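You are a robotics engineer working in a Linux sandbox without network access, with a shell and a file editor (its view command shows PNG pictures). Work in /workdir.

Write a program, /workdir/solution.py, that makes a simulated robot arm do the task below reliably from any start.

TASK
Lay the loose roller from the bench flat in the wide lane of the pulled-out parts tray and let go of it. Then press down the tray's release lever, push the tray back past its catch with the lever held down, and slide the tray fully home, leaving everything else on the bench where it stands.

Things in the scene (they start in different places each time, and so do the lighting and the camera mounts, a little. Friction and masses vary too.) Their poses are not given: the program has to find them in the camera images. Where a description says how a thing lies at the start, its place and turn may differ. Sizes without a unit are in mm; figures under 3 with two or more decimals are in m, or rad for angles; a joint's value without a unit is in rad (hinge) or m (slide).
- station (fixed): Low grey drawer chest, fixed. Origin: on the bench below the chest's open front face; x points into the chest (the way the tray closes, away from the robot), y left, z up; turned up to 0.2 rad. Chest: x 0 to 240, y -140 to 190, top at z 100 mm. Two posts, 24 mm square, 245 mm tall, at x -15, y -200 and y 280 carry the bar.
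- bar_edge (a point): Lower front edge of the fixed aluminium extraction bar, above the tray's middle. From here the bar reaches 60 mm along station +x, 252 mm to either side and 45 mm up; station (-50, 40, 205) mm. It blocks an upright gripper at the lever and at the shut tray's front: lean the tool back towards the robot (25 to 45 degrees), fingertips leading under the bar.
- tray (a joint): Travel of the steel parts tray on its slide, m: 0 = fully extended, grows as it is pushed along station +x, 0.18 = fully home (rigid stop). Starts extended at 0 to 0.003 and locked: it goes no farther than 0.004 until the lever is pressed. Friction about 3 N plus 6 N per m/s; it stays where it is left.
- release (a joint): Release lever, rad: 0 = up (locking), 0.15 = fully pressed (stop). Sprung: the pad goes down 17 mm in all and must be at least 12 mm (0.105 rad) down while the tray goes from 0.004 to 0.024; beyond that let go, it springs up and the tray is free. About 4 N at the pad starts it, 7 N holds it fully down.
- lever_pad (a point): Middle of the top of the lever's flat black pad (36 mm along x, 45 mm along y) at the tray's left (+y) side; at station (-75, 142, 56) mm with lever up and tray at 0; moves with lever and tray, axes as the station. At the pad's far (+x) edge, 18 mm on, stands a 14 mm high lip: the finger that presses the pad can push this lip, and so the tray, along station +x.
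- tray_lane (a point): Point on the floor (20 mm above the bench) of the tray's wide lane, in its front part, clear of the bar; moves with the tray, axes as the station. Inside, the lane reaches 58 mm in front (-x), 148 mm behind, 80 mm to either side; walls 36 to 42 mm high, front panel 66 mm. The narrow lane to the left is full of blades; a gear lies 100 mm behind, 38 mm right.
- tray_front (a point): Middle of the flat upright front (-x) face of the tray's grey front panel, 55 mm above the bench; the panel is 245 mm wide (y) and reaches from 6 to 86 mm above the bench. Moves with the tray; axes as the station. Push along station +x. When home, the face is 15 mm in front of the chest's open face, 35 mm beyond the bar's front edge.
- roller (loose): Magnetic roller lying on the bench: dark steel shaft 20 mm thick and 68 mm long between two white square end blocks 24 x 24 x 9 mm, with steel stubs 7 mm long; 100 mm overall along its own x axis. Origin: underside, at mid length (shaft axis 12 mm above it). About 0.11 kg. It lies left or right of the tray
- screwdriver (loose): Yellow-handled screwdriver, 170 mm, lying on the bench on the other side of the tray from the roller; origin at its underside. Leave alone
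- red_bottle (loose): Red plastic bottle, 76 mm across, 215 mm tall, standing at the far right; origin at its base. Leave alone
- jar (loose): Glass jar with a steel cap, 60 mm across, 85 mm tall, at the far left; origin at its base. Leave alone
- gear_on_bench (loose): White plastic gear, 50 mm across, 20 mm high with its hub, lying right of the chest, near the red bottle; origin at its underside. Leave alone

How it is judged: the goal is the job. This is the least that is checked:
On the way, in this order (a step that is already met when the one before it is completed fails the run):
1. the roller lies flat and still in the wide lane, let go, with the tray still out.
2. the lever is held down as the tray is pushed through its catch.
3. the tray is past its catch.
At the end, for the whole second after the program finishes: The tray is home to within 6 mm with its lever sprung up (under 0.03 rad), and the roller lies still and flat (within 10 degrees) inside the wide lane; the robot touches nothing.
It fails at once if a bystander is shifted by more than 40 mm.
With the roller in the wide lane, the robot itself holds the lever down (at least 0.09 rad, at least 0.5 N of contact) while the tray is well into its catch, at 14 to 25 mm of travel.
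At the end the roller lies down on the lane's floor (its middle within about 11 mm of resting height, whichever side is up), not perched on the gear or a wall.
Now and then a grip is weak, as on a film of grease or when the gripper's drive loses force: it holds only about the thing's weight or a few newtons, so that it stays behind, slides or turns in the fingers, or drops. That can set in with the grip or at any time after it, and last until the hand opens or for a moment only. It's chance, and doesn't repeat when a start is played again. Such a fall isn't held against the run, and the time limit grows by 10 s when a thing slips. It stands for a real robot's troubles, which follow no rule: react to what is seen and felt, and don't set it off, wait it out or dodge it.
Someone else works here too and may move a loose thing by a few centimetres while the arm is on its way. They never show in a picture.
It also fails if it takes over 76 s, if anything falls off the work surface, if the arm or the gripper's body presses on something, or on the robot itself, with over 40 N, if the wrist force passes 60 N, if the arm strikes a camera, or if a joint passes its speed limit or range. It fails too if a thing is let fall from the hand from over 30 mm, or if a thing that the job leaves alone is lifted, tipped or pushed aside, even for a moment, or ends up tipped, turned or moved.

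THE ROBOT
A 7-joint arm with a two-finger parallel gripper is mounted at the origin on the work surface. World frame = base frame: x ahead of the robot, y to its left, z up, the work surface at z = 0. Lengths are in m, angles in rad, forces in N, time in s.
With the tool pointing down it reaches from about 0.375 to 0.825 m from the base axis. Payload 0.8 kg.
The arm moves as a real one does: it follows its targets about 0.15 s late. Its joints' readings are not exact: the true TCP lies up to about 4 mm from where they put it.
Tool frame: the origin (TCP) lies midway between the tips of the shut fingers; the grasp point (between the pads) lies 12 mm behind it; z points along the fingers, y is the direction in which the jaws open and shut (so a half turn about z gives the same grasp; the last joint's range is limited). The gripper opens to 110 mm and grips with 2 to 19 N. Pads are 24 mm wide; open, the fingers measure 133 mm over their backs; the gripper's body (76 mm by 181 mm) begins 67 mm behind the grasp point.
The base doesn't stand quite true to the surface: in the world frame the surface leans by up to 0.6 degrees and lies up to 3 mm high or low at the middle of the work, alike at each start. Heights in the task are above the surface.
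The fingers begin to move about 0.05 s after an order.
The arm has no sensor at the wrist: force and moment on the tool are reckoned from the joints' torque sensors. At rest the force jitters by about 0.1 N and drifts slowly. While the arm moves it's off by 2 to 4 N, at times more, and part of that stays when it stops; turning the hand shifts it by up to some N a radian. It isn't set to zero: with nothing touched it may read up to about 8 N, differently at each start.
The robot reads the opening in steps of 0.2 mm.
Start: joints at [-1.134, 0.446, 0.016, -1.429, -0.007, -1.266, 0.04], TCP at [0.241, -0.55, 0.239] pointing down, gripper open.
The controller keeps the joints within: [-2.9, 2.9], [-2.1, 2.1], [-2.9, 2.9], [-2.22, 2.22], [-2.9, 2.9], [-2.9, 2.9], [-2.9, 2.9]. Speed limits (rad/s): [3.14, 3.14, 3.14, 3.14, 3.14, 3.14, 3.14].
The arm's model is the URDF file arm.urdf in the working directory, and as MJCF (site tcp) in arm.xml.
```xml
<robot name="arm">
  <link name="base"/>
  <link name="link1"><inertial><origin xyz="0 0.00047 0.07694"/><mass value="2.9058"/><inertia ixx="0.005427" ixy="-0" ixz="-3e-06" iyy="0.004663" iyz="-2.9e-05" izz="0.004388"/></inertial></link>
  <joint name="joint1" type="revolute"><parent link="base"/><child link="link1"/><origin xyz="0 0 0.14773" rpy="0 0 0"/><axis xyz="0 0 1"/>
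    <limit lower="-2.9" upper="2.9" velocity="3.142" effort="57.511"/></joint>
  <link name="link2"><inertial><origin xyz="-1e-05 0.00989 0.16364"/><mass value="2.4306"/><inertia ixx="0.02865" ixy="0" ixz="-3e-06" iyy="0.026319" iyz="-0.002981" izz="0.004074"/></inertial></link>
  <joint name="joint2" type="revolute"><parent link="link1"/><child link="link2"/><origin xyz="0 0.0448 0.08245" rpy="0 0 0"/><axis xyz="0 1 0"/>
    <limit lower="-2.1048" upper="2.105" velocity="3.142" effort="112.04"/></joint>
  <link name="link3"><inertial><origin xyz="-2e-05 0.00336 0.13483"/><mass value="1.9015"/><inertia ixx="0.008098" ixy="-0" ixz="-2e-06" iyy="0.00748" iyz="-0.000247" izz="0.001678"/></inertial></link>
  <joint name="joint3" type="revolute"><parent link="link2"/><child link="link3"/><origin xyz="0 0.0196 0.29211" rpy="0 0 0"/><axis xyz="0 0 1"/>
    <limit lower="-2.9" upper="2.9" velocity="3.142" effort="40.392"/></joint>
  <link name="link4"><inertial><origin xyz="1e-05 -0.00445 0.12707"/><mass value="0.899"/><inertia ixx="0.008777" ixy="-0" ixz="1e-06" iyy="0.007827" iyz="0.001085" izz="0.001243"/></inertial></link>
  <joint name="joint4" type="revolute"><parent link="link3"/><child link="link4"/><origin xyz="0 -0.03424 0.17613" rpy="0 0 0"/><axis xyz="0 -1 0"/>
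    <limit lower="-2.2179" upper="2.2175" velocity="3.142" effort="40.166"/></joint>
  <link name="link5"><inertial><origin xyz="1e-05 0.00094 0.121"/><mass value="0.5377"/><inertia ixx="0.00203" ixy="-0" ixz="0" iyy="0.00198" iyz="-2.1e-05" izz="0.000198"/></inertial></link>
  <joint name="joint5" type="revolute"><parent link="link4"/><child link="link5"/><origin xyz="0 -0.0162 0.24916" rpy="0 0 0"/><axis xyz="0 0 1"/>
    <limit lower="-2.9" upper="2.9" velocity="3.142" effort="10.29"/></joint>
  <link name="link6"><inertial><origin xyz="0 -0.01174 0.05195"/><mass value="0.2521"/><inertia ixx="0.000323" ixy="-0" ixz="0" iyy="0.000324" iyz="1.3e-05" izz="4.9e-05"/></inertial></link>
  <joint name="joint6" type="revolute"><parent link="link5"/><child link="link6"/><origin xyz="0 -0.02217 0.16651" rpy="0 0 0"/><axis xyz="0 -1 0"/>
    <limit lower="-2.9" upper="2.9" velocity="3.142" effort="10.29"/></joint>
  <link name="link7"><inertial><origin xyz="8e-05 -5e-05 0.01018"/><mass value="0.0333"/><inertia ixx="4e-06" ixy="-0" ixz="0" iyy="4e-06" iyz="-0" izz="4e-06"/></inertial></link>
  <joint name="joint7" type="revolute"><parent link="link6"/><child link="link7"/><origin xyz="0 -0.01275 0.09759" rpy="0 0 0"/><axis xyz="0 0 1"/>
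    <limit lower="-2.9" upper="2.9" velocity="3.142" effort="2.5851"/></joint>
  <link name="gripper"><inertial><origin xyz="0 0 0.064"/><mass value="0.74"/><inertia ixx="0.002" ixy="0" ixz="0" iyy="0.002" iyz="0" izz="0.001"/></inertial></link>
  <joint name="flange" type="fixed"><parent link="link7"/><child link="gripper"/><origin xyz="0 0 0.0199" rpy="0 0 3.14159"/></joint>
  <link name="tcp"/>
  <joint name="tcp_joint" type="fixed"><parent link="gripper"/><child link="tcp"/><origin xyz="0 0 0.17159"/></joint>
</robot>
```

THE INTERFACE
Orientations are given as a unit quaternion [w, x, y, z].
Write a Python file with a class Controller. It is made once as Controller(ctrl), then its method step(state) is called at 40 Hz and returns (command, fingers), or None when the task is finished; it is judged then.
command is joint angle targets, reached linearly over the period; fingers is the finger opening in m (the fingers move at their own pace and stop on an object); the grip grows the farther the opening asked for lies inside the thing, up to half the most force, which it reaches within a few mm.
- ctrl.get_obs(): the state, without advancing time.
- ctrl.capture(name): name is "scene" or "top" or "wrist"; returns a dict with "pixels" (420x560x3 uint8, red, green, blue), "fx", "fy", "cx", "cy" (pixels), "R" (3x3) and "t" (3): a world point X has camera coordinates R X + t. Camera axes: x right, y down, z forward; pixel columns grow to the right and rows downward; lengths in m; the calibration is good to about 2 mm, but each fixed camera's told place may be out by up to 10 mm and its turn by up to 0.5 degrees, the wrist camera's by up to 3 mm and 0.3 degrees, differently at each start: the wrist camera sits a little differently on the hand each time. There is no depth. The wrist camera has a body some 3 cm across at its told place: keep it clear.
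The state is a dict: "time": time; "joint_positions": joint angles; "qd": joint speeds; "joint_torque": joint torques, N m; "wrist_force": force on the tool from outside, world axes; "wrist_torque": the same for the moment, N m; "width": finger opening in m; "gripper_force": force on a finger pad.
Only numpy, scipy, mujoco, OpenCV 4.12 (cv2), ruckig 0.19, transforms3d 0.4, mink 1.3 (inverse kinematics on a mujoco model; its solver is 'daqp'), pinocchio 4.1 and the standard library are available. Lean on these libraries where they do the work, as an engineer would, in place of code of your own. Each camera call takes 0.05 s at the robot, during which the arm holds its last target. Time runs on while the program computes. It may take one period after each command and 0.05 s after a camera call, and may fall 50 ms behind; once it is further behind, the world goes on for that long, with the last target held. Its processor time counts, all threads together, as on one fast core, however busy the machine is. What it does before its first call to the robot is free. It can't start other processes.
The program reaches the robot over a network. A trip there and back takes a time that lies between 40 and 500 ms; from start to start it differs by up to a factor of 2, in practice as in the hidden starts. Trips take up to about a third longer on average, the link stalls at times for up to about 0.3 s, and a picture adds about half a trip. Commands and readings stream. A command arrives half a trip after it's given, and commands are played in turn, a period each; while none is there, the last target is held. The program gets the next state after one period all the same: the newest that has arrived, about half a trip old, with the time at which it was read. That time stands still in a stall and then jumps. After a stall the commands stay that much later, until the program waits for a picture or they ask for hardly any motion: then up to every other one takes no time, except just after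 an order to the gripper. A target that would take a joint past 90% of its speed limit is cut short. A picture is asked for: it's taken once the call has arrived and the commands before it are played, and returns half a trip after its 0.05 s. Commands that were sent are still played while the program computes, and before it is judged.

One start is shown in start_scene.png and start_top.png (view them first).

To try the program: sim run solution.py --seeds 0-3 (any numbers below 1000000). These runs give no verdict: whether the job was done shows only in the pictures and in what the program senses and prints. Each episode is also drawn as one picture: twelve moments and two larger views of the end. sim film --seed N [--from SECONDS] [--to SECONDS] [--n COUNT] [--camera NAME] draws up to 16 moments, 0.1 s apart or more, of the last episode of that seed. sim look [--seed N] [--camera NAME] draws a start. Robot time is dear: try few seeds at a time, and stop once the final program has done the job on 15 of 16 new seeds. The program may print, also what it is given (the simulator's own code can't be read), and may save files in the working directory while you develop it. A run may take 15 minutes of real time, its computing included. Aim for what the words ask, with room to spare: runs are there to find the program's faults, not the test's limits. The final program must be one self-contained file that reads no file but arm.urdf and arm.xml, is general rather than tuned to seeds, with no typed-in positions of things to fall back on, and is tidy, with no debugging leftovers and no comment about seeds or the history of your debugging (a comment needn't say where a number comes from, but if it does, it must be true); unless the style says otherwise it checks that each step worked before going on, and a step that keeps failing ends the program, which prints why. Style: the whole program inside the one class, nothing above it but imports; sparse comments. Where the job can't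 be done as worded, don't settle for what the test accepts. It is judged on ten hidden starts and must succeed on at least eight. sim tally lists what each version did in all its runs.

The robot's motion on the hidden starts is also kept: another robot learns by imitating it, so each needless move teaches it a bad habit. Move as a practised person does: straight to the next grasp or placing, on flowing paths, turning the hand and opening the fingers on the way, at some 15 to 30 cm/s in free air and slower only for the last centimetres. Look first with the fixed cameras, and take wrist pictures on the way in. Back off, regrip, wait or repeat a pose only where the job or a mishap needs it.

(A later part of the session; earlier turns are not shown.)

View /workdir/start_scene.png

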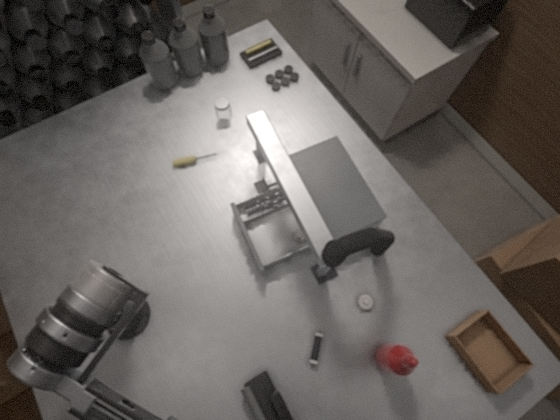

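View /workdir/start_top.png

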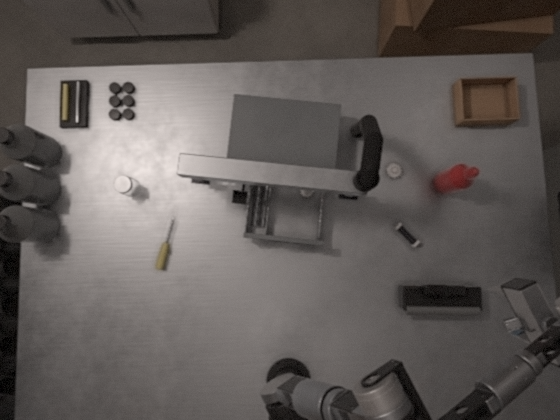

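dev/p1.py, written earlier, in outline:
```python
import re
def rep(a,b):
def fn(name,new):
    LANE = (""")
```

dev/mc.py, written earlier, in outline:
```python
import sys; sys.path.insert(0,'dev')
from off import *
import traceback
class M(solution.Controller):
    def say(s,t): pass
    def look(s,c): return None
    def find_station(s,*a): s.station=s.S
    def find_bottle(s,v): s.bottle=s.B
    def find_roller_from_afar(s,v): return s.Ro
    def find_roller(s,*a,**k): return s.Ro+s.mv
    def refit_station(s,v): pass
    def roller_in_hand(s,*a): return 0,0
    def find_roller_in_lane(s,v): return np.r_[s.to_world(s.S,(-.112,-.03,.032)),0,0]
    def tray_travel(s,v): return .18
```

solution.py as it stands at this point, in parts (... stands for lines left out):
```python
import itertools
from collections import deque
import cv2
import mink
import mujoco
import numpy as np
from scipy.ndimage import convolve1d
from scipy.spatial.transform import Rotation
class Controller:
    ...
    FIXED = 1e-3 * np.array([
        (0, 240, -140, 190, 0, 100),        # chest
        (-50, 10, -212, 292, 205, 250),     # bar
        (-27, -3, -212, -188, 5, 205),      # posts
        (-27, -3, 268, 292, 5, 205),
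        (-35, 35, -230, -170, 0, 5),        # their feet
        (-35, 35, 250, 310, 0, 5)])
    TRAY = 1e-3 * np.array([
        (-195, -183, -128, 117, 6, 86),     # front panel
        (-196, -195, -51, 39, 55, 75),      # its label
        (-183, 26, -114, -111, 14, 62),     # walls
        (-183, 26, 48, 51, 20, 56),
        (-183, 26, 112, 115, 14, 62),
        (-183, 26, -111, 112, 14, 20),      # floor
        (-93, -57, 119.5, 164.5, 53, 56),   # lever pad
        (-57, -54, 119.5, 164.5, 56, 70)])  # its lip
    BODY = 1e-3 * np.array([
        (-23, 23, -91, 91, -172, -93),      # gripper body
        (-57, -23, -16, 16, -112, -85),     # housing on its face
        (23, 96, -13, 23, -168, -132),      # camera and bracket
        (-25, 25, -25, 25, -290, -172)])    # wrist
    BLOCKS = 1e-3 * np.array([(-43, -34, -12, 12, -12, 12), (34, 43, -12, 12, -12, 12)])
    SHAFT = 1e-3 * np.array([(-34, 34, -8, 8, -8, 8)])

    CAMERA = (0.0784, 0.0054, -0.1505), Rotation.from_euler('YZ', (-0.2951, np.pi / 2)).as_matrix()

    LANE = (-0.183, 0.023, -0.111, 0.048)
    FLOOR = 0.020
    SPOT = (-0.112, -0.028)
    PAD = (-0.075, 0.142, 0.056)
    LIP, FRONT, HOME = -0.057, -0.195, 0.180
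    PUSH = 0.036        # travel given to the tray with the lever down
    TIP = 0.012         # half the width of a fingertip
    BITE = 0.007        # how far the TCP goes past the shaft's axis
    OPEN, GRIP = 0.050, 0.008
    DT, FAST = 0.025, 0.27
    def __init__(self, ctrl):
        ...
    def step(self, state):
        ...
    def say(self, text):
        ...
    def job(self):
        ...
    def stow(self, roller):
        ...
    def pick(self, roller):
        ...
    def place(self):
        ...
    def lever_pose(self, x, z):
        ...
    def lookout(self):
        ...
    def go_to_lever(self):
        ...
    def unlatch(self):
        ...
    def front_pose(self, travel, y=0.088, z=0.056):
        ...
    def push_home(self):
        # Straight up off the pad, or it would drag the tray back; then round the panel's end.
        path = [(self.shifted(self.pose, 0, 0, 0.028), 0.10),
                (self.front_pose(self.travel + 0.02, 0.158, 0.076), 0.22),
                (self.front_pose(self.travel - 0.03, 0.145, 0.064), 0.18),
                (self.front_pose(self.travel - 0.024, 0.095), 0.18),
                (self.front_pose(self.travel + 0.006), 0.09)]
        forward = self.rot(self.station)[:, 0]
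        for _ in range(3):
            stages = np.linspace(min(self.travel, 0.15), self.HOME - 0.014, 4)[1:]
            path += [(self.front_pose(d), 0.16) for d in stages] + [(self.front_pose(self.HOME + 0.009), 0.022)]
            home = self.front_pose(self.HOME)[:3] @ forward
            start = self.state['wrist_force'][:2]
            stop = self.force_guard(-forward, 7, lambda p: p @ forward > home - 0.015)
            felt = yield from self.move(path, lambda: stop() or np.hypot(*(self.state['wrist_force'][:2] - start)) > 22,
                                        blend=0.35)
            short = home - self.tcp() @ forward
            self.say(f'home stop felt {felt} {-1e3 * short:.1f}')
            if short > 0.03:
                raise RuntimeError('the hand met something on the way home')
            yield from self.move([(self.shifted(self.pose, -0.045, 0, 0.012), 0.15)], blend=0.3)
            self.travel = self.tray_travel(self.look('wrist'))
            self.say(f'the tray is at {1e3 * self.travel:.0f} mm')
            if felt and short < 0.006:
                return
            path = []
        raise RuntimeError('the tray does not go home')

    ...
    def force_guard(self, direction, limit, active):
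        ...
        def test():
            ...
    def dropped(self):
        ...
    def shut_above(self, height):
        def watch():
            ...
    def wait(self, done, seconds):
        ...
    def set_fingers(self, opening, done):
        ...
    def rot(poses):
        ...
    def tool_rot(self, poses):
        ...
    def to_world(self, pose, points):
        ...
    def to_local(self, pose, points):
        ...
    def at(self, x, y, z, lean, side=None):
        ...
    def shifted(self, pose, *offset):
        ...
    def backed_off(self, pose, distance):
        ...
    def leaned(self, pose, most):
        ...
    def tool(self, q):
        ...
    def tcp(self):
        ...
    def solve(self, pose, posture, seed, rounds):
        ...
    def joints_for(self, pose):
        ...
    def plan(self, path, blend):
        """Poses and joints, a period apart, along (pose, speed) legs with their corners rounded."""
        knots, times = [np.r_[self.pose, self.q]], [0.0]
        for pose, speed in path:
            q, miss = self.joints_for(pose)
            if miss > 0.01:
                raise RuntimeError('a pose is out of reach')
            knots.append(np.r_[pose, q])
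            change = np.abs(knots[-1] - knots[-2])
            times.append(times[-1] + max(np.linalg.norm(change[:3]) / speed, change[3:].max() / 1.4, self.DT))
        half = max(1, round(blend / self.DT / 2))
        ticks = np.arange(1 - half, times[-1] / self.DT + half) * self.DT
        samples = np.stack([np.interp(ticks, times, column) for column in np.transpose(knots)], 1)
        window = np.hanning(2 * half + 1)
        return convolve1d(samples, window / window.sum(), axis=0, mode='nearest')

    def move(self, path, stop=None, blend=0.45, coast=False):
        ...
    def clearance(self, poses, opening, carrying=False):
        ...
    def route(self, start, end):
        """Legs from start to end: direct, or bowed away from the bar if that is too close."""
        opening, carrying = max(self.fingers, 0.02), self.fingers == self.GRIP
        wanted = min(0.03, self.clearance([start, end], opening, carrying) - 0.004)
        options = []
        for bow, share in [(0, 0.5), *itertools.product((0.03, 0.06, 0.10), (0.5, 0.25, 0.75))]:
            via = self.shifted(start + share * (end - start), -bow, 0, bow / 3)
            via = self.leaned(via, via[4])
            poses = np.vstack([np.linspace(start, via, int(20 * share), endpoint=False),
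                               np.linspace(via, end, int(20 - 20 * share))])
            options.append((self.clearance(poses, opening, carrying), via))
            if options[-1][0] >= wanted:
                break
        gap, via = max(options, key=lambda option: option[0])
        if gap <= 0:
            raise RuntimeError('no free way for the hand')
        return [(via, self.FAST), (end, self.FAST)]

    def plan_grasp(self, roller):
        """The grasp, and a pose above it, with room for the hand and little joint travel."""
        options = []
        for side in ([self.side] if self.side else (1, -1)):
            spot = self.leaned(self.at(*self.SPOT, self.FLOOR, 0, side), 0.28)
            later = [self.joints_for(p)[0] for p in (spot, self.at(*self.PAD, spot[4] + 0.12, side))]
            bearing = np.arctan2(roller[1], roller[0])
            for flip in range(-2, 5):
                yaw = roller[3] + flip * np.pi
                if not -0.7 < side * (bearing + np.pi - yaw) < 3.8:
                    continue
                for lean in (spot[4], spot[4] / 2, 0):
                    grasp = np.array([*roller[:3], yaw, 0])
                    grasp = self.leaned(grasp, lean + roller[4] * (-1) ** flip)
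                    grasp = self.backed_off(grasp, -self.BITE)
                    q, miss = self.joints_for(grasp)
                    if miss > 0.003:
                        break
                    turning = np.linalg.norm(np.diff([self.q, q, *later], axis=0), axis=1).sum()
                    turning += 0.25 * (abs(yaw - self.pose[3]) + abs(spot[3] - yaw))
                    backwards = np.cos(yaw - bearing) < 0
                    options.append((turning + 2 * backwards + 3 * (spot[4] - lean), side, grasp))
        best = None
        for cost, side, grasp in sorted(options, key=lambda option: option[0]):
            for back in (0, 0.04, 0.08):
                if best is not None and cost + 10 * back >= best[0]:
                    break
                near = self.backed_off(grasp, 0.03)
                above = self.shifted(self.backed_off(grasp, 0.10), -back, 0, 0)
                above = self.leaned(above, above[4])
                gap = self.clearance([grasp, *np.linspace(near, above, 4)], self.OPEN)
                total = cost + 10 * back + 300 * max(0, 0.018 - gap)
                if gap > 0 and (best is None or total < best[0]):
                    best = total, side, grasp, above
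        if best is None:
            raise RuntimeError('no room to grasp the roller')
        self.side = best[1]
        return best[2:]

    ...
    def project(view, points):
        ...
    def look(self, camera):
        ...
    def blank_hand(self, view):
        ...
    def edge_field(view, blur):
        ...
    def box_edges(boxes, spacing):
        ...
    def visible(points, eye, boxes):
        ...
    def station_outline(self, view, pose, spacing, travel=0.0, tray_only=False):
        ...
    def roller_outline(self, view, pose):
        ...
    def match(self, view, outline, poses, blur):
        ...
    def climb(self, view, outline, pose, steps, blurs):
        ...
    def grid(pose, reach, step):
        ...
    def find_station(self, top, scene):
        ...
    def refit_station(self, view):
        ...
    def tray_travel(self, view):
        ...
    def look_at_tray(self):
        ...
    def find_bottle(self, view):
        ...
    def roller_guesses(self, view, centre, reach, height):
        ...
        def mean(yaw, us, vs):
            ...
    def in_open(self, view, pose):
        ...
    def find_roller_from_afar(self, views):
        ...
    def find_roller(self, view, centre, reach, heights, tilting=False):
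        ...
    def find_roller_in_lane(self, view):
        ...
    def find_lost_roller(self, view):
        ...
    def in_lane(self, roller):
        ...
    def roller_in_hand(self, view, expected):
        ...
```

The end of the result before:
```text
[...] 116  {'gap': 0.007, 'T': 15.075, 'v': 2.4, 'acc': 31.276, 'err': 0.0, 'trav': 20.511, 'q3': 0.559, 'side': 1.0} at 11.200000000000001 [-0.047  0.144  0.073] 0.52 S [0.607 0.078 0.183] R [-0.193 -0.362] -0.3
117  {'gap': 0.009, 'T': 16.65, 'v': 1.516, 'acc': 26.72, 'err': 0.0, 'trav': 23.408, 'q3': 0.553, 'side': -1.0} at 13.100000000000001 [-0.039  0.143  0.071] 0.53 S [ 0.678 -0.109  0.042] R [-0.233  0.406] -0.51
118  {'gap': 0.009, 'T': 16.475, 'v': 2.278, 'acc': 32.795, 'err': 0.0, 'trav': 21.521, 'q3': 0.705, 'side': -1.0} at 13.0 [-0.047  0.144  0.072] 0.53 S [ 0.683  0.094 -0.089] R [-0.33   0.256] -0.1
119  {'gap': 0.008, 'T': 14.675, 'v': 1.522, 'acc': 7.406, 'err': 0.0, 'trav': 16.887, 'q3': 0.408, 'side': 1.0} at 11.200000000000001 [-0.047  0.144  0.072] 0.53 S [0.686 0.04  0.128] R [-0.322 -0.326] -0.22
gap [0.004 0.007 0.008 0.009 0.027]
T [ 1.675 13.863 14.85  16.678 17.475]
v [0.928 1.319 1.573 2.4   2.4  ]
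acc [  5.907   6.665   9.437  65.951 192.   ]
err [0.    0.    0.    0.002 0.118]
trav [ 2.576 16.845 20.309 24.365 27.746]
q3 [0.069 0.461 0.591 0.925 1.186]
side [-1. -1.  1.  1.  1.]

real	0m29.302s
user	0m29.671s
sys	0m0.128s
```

```bash
cd /workdir; cat > dev/p3.py <<'E'
import sys; sys.path.insert(0,'dev')
import p1; from p1 import rep,fn
fn('leaned','''
    def cramp(self, poses):
        """How much nearer the wrist is to the shoulder than the elbow can fold for."""
        wrist = poses[..., :3] - 0.289 * self.tool_rot(poses)[..., 2]
        return np.where(poses[..., 3] > np.pi, 0.436, 0.416) - np.linalg.norm(wrist - (0, 0, 0.23), axis=-1)

    def leaned(self, poses, most=None):
        """The poses, leaning as asked or less if the elbow needs it."""
        poses = np.array(poses)
        if most is not None:
            poses[..., 4] = most
        for _ in range(4):
            cramp = self.cramp(poses)
            slope = (self.cramp(poses + (0, 0, 0, 0, 0.01)) - cramp) / 0.01
            poses[..., 4] -= np.maximum(cramp, 0) * np.maximum(slope, 0) / (slope ** 2 + 0.01)
        return poses
''')
rep("""        window = np.hanning""","""        samples[:, :5] = self.leaned(samples[:, :5])
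        window = np.hanning""")
rep("""            via = self.leaned(via, via[4])
""","""            via[2] += 2 * max(0, self.cramp(via * (1, 1, 1, 1, 0)) + 0.04) * (abs(end[3] - start[3]) > 1)
            via = self.leaned(via)
""")
rep("self.leaned(above, above[4])","self.leaned(above)")
rep("""        (-57, -23, -16, 16, -112, -85),     # housing on its face
""","""        (-57, -23, -16, 16, -103, -85),     # housing on its face
        (-43, -23, -16, 16, -123, -103),
""")
rep("self.shifted(self.pose, 0, 0, 0.028), 0.10","self.shifted(self.pose, 0, 0, 0.026), 0.10")
rep("0.158, 0.076)","0.158, 0.074)")
open('solution.py','w').write(p1.s)
E
python dev/p3.py; sed -i "s/r\['v'\]>2 or/r['v']>2 or r['acc']>20 or/; s/'at',k\*.1,/'accT',abs(np.diff(Q,2,axis=0)).max(1).argmax()\/40,'at',round(k*.1,1),/" dev/mc.py; time python dev/mc.py 150 | cut -c1-290 | tail -40
```

```text
57 a pose is out of reach {'gap': 0.011, 'T': 13.875, 'v': 1.557, 'acc': 7.591, 'err': 0.0, 'trav': 17.161, 'q3': 0.413, 'side': 1.0} accT 1.925 at 9.9 [-0.064  0.142  0.045] 0.55 S [ 0.658 -0.028  0.136] R [-0.299 -0.277] -0.33
61 a pose is out of reach {'gap': 0.011, 'T': 13.675, 'v': 1.523, 'acc': 7.384, 'err': 0.0, 'trav': 17.99, 'q3': 0.623, 'side': 1.0} accT 11.525 at 9.7 [-0.064  0.142  0.045] 0.55 S [0.627 0.051 0.068] R [-0.169 -0.3  ] -0.06
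65 a pose is out of reach {'gap': 0.054, 'T': 4.575, 'v': 1.194, 'acc': 5.376, 'err': 0.0, 'trav': 6.675, 'q3': 0.506, 'side': -1.0} accT 0.175 at 4.3 [-0.191 -0.269  0.005] 0.16 S [ 0.595 -0.015 -0.05 ] R [-0.21  -0.269] -0.76
71  {'gap': 0.014, 'T': 16.15, 'v': 1.536, 'acc': 25.275, 'err': 0.001, 'trav': 24.67, 'q3': 0.617, 'side': -1.0} accT 15.9 at 15.6 [-0.024  0.088  0.049] 0.58 S [ 0.615 -0.013  0.104] R [-0.208  0.29 ] 0.15
73 a pose is out of reach {'gap': 0.011, 'T': 13.175, 'v': 1.464, 'acc': 7.967, 'err': 0.0, 'trav': 17.377, 'q3': 0.519, 'side': 1.0} accT 11.025 at 9.2 [-0.064  0.142  0.045] 0.55 S [ 0.639 -0.071 -0.093] R [-0.246 -0.201] 0.55
75 a pose is out of reach {'gap': 0.013, 'T': 13.125, 'v': 1.029, 'acc': 5.32, 'err': 0.0, 'trav': 18.109, 'q3': 0.705, 'side': 1.0} accT 7.3 at 13.1 [-0.031  0.142  0.046] 0.55 S [ 0.611 -0.11   0.066] R [-0.066  0.497] 0.59
81  {'gap': 0.013, 'T': 14.5, 'v': 2.4, 'acc': 192.0, 'err': 0.053, 'trav': 23.274, 'q3': 0.609, 'side': 1.0} accT 13.6 at 9.9 [-0.031  0.142  0.045] 0.55 S [ 0.633 -0.095  0.165] R [-0.297 -0.235] 0.35
83 a pose is out of reach {'gap': 0.017, 'T': 12.775, 'v': 2.029, 'acc': 35.305, 'err': 0.006, 'trav': 18.71, 'q3': 0.905, 'side': -1.0} accT 7.075 at 11.9 [-0.076  0.142  0.046] 0.4 S [ 0.622 -0.138  0.052] R [-0.115  0.448] 0.1
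88  {'gap': 0.011, 'T': 14.625, 'v': 2.4, 'acc': 61.884, 'err': 0.024, 'trav': 23.599, 'q3': 0.681, 'side': 1.0} accT 13.75 at 10.0 [-0.031  0.142  0.045] 0.55 S [0.611 0.033 0.075] R [-0.252 -0.297] 0.28
89  {'gap': 0.011, 'T': 16.05, 'v': 1.878, 'acc': 37.917, 'err': 0.001, 'trav': 23.21, 'q3': 0.569, 'side': 1.0} accT 15.85 at 11.5 [-0.06   0.142  0.045] 0.55 S [0.648 0.05  0.092] R [-0.219  0.275] 0.72
90 a pose is out of reach {'gap': 0.011, 'T': 13.975, 'v': 1.46, 'acc': 7.14, 'err': 0.0, 'trav': 17.948, 'q3': 0.663, 'side': 1.0} accT 11.825 at 10.0 [-0.064  0.142  0.045] 0.55 S [0.627 0.027 0.007] R [-0.236 -0.391] -0.14
91  {'gap': 0.011, 'T': 14.9, 'v': 2.4, 'acc': 127.669, 'err': 0.1, 'trav': 23.4, 'q3': 0.642, 'side': 1.0} accT 14.45 at 9.6 [-0.064  0.142  0.045] 0.55 S [0.618 0.087 0.128] R [-0.181 -0.319] 0.54
92  {'gap': 0.014, 'T': 16.6, 'v': 1.288, 'acc': 20.829, 'err': 0.0, 'trav': 22.785, 'q3': 0.469, 'side': -1.0} accT 6.9 at 16.0 [-0.024  0.088  0.049] 0.67 S [ 0.65 -0.13 -0.06] R [-0.211  0.417] 0.29
97  {'gap': 0.011, 'T': 14.625, 'v': 2.4, 'acc': 80.957, 'err': 0.0, 'trav': 17.756, 'q3': 0.564, 'side': 1.0} accT 14.45 at 10.1 [-0.06   0.142  0.045] 0.55 S [ 0.657 -0.038  0.008] R [-0.16  -0.341] -0.53
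103  {'gap': 0.011, 'T': 14.55, 'v': 2.4, 'acc': 192.0, 'err': 0.104, 'trav': 23.875, 'q3': 0.607, 'side': 1.0} accT 13.825 at 9.3 [-0.062  0.142  0.045] 0.55 S [ 0.621 -0.092 -0.127] R [-0.199 -0.268] 0.32
107  {'gap': 0.011, 'T': 14.825, 'v': 2.4, 'acc': 52.813, 'err': 0.001, 'trav': 18.384, 'q3': 0.575, 'side': 1.0} accT 14.7 at 10.3 [-0.06   0.142  0.045] 0.55 S [ 0.655 -0.026  0.001] R [-0.271 -0.362] -0.53
111 a pose is out of reach {'gap': 0.012, 'T': 10.325, 'v': 1.54, 'acc': 7.461, 'err': 0.0, 'trav': 11.285, 'q3': 0.215, 'side': 1.0} accT 1.925 at 10.3 [-0.031  0.142  0.046] 0.55 S [ 0.605 -0.106  0.002] R [-0.215 -0.278] -0.4
112  {'gap': 0.011, 'T': 16.75, 'v': 2.4, 'acc': 47.199, 'err': 0.0, 'trav': 27.749, 'q3': 0.731, 'side': 1.0} accT 15.8 at 12.2 [-0.031  0.142  0.045] 0.55 S [0.602 0.069 0.119] R [-0.16  0.31] 0.77
113  {'gap': 0.014, 'T': 16.3, 'v': 1.299, 'acc': 30.533, 'err': 0.0, 'trav': 22.351, 'q3': 0.383, 'side': -1.0} accT 16.1 at 15.7 [-0.024  0.088  0.049] 0.58 S [ 0.597 -0.111 -0.142] R [-0.134  0.35 ] -0.65
116  {'gap': 0.011, 'T': 15.175, 'v': 2.4, 'acc': 85.518, 'err': 0.026, 'trav': 23.238, 'q3': 0.659, 'side': 1.0} accT 14.375 at 10.7 [-0.031  0.142  0.045] 0.55 S [0.607 0.078 0.183] R [-0.193 -0.362] -0.3
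121 a pose is out of reach {'gap': 0.012, 'T': 13.4, 'v': 1.452, 'acc': 7.849, 'err': 0.0, 'trav': 16.905, 'q3': 0.428, 'side': 1.0} accT 8.5 at 10.0 [-0.031  0.142  0.045] 0.55 S [ 0.653 -0.073  0.13 ] R [-0.311 -0.242] 0.27
127  {'gap': 0.013, 'T': 17.025, 'v': 1.538, 'acc': 53.827, 'err': 0.0, 'trav': 23.517, 'q3': 0.344, 'side': -1.0} accT 16.775 at 13.4 [-0.034  0.142  0.067] 0.53 S [ 0.596 -0.095 -0.08 ] R [-0.151  0.443] -0.37
128  {'gap': 0.011, 'T': 14.25, 'v': 1.456, 'acc': 26.091, 'err': 0.0, 'trav': 16.568, 'q3': 0.47, 'side': 1.0} accT 14.1 at 9.7 [-0.062  0.142  0.045] 0.55 S [ 0.656 -0.027 -0.027] R [-0.165 -0.341] 0.02
129  {'gap': 0.013, 'T': 16.6, 'v': 2.4, 'acc': 61.842, 'err': 0.03, 'trav': 26.546, 'q3': 0.609, 'side': 1.0} accT 15.8 at 12.1 [-0.031  0.142  0.045] 0.55 S [ 0.628 -0.089  0.159] R [-0.147  0.37 ] 0.74
130  {'gap': 0.015, 'T': 16.65, 'v': 1.25, 'acc': 20.173, 'err': 0.0, 'trav': 23.122, 'q3': 0.469, 'side': -1.0} accT 6.95 at 16.1 [-0.024  0.088  0.049] 0.67 S [ 0.635 -0.13  -0.078] R [-0.212  0.421] 0.34
131  {'gap': 0.011, 'T': 14.2, 'v': 1.452, 'acc': 31.471, 'err': 0.0, 'trav': 16.471, 'q3': 0.493, 'side': 1.0} accT 14.05 at 9.6 [-0.066  0.142  0.045] 0.55 S [0.655 0.006 0.013] R [-0.102 -0.323] 0.22
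132  {'gap': 0.011, 'T': 17.1, 'v': 2.4, 'acc': 68.736, 'err': 0.001, 'trav': 28.073, 'q3': 0.729, 'side': 1.0} accT 16.125 at 12.5 [-0.031  0.142  0.045] 0.55 S [0.604 0.059 0.098] R [-0.146  0.344] 0.75
135  {'gap': 0.013, 'T': 17.15, 'v': 2.4, 'acc': 192.0, 'err': 0.1, 'trav': 31.277, 'q3': 0.768, 'side': 1.0} accT 16.375 at 12.5 [-0.031  0.142  0.045] 0.55 S [ 0.645 -0.077  0.16 ] R [-0.176  0.416] 0.59
140  {'gap': 0.011, 'T': 14.075, 'v': 2.4, 'acc': 69.904, 'err': 0.001, 'trav': 17.531, 'q3': 0.589, 'side': 1.0} accT 13.875 at 9.5 [-0.064  0.142  0.045] 0.55 S [0.657 0.012 0.083] R [-0.121 -0.239] 0.34
145  {'gap': 0.013, 'T': 16.175, 'v': 1.881, 'acc': 22.637, 'err': 0.002, 'trav': 25.854, 'q3': 0.903, 'side': -1.0} accT 6.475 at 12.6 [-0.036  0.143  0.068] 0.54 S [ 0.65  -0.08   0.148] R [-0.179  0.33 ] 0.02
148 a pose is out of reach {'gap': 0.011, 'T': 13.4, 'v': 1.45, 'acc': 6.587, 'err': 0.0, 'trav': 16.395, 'q3': 0.411, 'side': 1.0} accT 0.175 at 9.4 [-0.066  0.142  0.045] 0.55 S [ 0.654 -0.007  0.095] R [-0.128 -0.239] 0.18
149 a pose is out of reach {'gap': 0.011, 'T': 9.975, 'v': 1.449, 'acc': 6.651, 'err': 0.0, 'trav': 11.268, 'q3': 0.303, 'side': 1.0} accT 0.175 at 9.9 [-0.031  0.142  0.045] 0.55 S [ 0.598 -0.082 -0.111] R [-0.155 -0.326] 0.31
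gap [0.011 0.011 0.011 0.014 0.054]
T [ 1.675 13.61  14.887 16.753 17.275]
v [0.79  1.108 1.455 2.4   2.4  ]
acc [  3.669   6.487   7.618  52.831 192.   ]
err [0.    0.    0.    0.001 0.104]
trav [ 2.588 16.131 20.187 24.125 31.277]
q3 [0.049 0.428 0.574 0.903 1.314]
side [-1. -1.  1.  1.  1.]

real	0m34.227s
user	0m34.658s
sys	0m0.128s
```

```bash
cd /workdir; cat > dev/t4.py <<'E'
import sys; sys.path.insert(0,'dev')
from mc import *
r=run(int(sys.argv[1]),True)
for i,l in enumerate(r['L']):
    if i%int(sys.argv[4])==0 and float(sys.argv[2])<i/40<float(sys.argv[3]): print(i/40,l[0].round(2),l[1],round(l[3],4))
E
python dev/t4.py 103 11.5 20 4;python dev/t4.py 83 5.5 12 8
```

```text
103  {'gap': 0.011, 'T': 14.55, 'v': 2.4, 'acc': 192.0, 'err': 0.104, 'trav': 23.875, 'q3': 0.607, 'side': 1.0} accT 13.825 at 9.3 [-0.062  0.142  0.045] 0.55 S [ 0.621 -0.092 -0.127] R [-0.199 -0.268] 0.32
11.6 [ 0.37  0.41 -0.35 -2.1   0.34 -0.49  2.74] [0.456 0.021 0.054 0.173 0.193] 0.0
11.7 [ 0.32  0.4  -0.3  -2.1   0.34 -0.45  2.74] [0.465 0.018 0.053 0.173 0.223] 0.0
11.8 [ 0.28  0.4  -0.27 -2.1   0.35 -0.41  2.71] [0.477 0.016 0.053 0.173 0.263] 0.0
11.9 [ 0.24  0.41 -0.23 -2.11  0.4  -0.35  2.65] [0.493 0.014 0.052 0.173 0.315] 0.0
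12.0 [ 0.18  0.41 -0.18 -2.11  0.45 -0.29  2.58] [0.508 0.011 0.052 0.173 0.369] 0.0
12.1 [ 0.1   0.41 -0.11 -2.12  0.5  -0.22  2.52] [0.524 0.009 0.051 0.173 0.424] 0.0
12.2 [ 0.    0.41 -0.   -2.12  0.55 -0.15  2.44] [0.54  0.007 0.05  0.173 0.48 ] 0.0
12.3 [-0.12  0.42  0.13 -2.14  0.56 -0.08  2.4 ] [0.556 0.005 0.05  0.173 0.532] 0.0
12.4 [-0.23  0.43  0.26 -2.15  0.52 -0.    2.42] [0.572 0.003 0.049 0.173 0.58 ] 0.0
12.5 [-0.32  0.45  0.36 -2.16  0.47  0.06  2.45] [0.586 0.002 0.049 0.173 0.623] 0.0
12.6 [-0.36  0.46  0.4  -2.16  0.44  0.09  2.47] [0.595 0.    0.049 0.173 0.646] 0.0
12.7 [-0.36  0.46  0.41 -2.16  0.43  0.1   2.47] [0.598 0.    0.049 0.173 0.652] 0.0
12.8 [-0.37  0.47  0.41 -2.15  0.43  0.1   2.47] [ 0.6   -0.     0.049  0.173  0.655] 0.0
12.9 [-0.37  0.47  0.41 -2.15  0.43  0.1   2.47] [ 0.602 -0.     0.049  0.173  0.658] 0.0
13.0 [-0.37  0.47  0.41 -2.15  0.42  0.11  2.47] [ 0.604 -0.001  0.049  0.173  0.661] 0.0
13.1 [-0.37  0.48  0.42 -2.14  0.42  0.11  2.48] [ 0.606 -0.001  0.049  0.173  0.664] 0.0
13.2 [-0.38  0.48  0.42 -2.14  0.41  0.11  2.48] [ 0.609 -0.001  0.049  0.173  0.667] 0.0
13.3 [-0.38  0.48  0.42 -2.14  0.42  0.11  2.48] [ 0.609 -0.001  0.049  0.173  0.668] 0.0
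13.4 [-0.39  0.48  0.43 -2.14  0.45  0.11  2.44] [ 0.607 -0.001  0.049  0.173  0.668] 0.0
13.5 [-0.42  0.47  0.47 -2.15  0.55  0.11  2.34] [ 0.604 -0.001  0.05   0.173  0.668] 0.0
13.6 [-0.45  0.47  0.5  -2.16  0.64  0.12  2.24] [ 0.599 -0.     0.051  0.173  0.668] 0.0
13.7 [-0.49  0.46  0.54 -2.17  0.73  0.12  2.14] [0.595 0.    0.052 0.173 0.668] 0.0
13.8 [-0.53  0.46  0.59 -2.17  0.89  0.12  1.97] [0.59  0.001 0.054 0.173 0.667] 0.0007
13.9 [-0.55  0.45  0.6  -2.17  0.95  0.11  1.92] [0.586 0.002 0.055 0.173 0.659] 0.0045
14.0 [-0.49  0.43  0.53 -2.17  1.07  0.07  1.8 ] [0.582 0.002 0.056 0.173 0.642] 0.0001
14.1 [-0.37  0.42  0.38 -2.12  1.3  -0.04  1.58] [0.577 0.003 0.057 0.173 0.625] 0.0191
14.2 [-0.13  0.49  0.14 -2.05  1.51 -0.26  1.48] [0.573 0.003 0.058 0.173 0.608] 0.0893
14.3 [ 0.11  0.52 -0.1  -2.03  1.48 -0.32  1.55] [0.568 0.004 0.06  0.173 0.592] 0.0991
14.4 [ 0.34  0.54 -0.34 -2.02  1.47 -0.37  1.58] [0.565 0.004 0.06  0.173 0.581] 0.1023
14.5 [ 0.36  0.55 -0.54 -2.02  1.47 -0.38  1.59] [0.564 0.004 0.061 0.173 0.578] 0.0001
83 a pose is out of reach {'gap': 0.017, 'T': 12.775, 'v': 2.029, 'acc': 35.305, 'err': 0.006, 'trav': 18.71, 'q3': 0.905, 'side': -1.0} accT 7.075 at 11.9 [-0.076  0.142  0.046] 0.4 S [ 0.622 -0.138  0.052] R [-0.115  0.448] 0.1
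5.6 [ 0.63  0.56  0.05 -1.98 -0.47 -0.4  -2.17] [0.483 0.303 0.012 6.387 0.28 ] 0.0
5.8 [ 0.62  0.5   0.07 -1.99 -0.43 -0.46 -2.2 ] [0.475 0.302 0.041 6.387 0.28 ] 0.0
6.0 [ 0.61  0.41  0.1  -1.99 -0.38 -0.54 -2.24] [0.463 0.3   0.082 6.386 0.279] 0.0
6.2 [ 0.55  0.34  0.11 -2.02 -0.34 -0.58 -2.3 ] [0.457 0.269 0.103 6.364 0.268] 0.0
6.4 [ 0.45  0.29  0.12 -2.08 -0.28 -0.58 -2.4 ] [0.454 0.216 0.107 6.324 0.247] 0.0
6.6 [ 0.34  0.25  0.13 -2.12 -0.23 -0.59 -2.51] [0.452 0.162 0.111 6.285 0.226] 0.0
6.8 [ 0.21  0.21  0.13 -2.14 -0.18 -0.61 -2.63] [0.45  0.109 0.115 6.245 0.205] 0.0
7.0 [ 0.04  0.19  0.18 -2.15 -0.15 -0.62 -2.73] [0.452 0.055 0.118 6.205 0.192] 0.0
7.2 [-0.23  0.18  0.35 -2.17 -0.21 -0.61 -2.75] [0.461 0.002 0.117 6.166 0.209] 0.0022
7.4 [-0.48  0.2   0.52 -2.17 -0.27 -0.6  -2.75] [ 0.473 -0.051  0.117  6.126  0.231] 0.0052
7.6 [-0.77  0.22  0.73 -2.17 -0.34 -0.59 -2.75] [ 0.484 -0.103  0.116  6.087  0.252] 0.0049
7.8 [-1.01  0.26  0.89 -2.17 -0.41 -0.57 -2.75] [ 0.495 -0.153  0.115  6.049  0.272] 0.0004
8.0 [-1.06  0.28  0.91 -2.16 -0.44 -0.57 -2.75] [ 0.499 -0.172  0.115  6.035  0.28 ] 0.0
8.2 [-1.05  0.28  0.9  -2.16 -0.44 -0.56 -2.75] [ 0.499 -0.173  0.114  6.035  0.28 ] 0.0
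8.4 [-0.95  0.31  0.78 -2.16 -0.46 -0.52 -2.74] [ 0.502 -0.173  0.097  6.035  0.28 ] 0.0
8.6 [-0.76  0.38  0.56 -2.14 -0.48 -0.43 -2.74] [ 0.508 -0.172  0.062  6.035  0.28 ] 0.0
8.8 [-0.64  0.43  0.42 -2.13 -0.47 -0.37 -2.75] [ 0.511 -0.172  0.038  6.035  0.28 ] 0.0
9.0 [-0.61  0.45  0.38 -2.13 -0.47 -0.34 -2.75] [ 0.511 -0.172  0.027  6.035  0.28 ] 0.0
9.2 [-0.59  0.46  0.36 -2.13 -0.48 -0.33 -2.75] [ 0.511 -0.172  0.023  6.035  0.28 ] 0.0
9.4 [-0.59  0.46  0.36 -2.13 -0.48 -0.33 -2.75] [ 0.511 -0.172  0.023  6.035  0.28 ] 0.0
9.6 [-0.6   0.46  0.37 -2.13 -0.48 -0.33 -2.75] [ 0.511 -0.172  0.026  6.035  0.28 ] 0.0
9.8 [-0.68  0.41  0.47 -2.13 -0.47 -0.39 -2.75] [ 0.51  -0.171  0.048  6.035  0.28 ] 0.0
10.0 [-0.79  0.33  0.62 -2.15 -0.44 -0.48 -2.75] [ 0.506 -0.16   0.084  6.035  0.282] 0.0
10.2 [-0.65  0.27  0.53 -2.16 -0.37 -0.47 -2.73] [ 0.505 -0.123  0.1    6.035  0.301] 0.0
10.4 [-0.36  0.24  0.33 -2.17 -0.33 -0.44 -2.68] [ 0.504 -0.076  0.106  6.035  0.327] 0.0
10.6 [-0.13  0.24  0.16 -2.16 -0.31 -0.42 -2.61] [ 0.504 -0.04   0.111  6.035  0.347] 0.0
10.8 [-0.09  0.24  0.13 -2.16 -0.31 -0.42 -2.6 ] [ 0.504 -0.034  0.112  6.035  0.35 ] 0.0
11.0 [-0.07  0.26  0.12 -2.16 -0.34 -0.4  -2.57] [ 0.509 -0.029  0.106  6.044  0.359] 0.0
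11.2 [ 0.02  0.33  0.06 -2.16 -0.45 -0.3  -2.45] [ 0.528 -0.01   0.083  6.076  0.395] 0.0
11.4 [ 0.08  0.38  0.01 -2.16 -0.51 -0.24 -2.39] [ 0.537 -0.001  0.067  6.09   0.409] 0.0
11.6 [ 0.09  0.4  -0.   -2.16 -0.51 -0.22 -2.38] [ 0.537 -0.001  0.057  6.091  0.404] 0.0
11.8 [ 0.1   0.43 -0.02 -2.15 -0.52 -0.2  -2.37] [ 0.538 -0.001  0.047  6.091  0.398] 0.0
```

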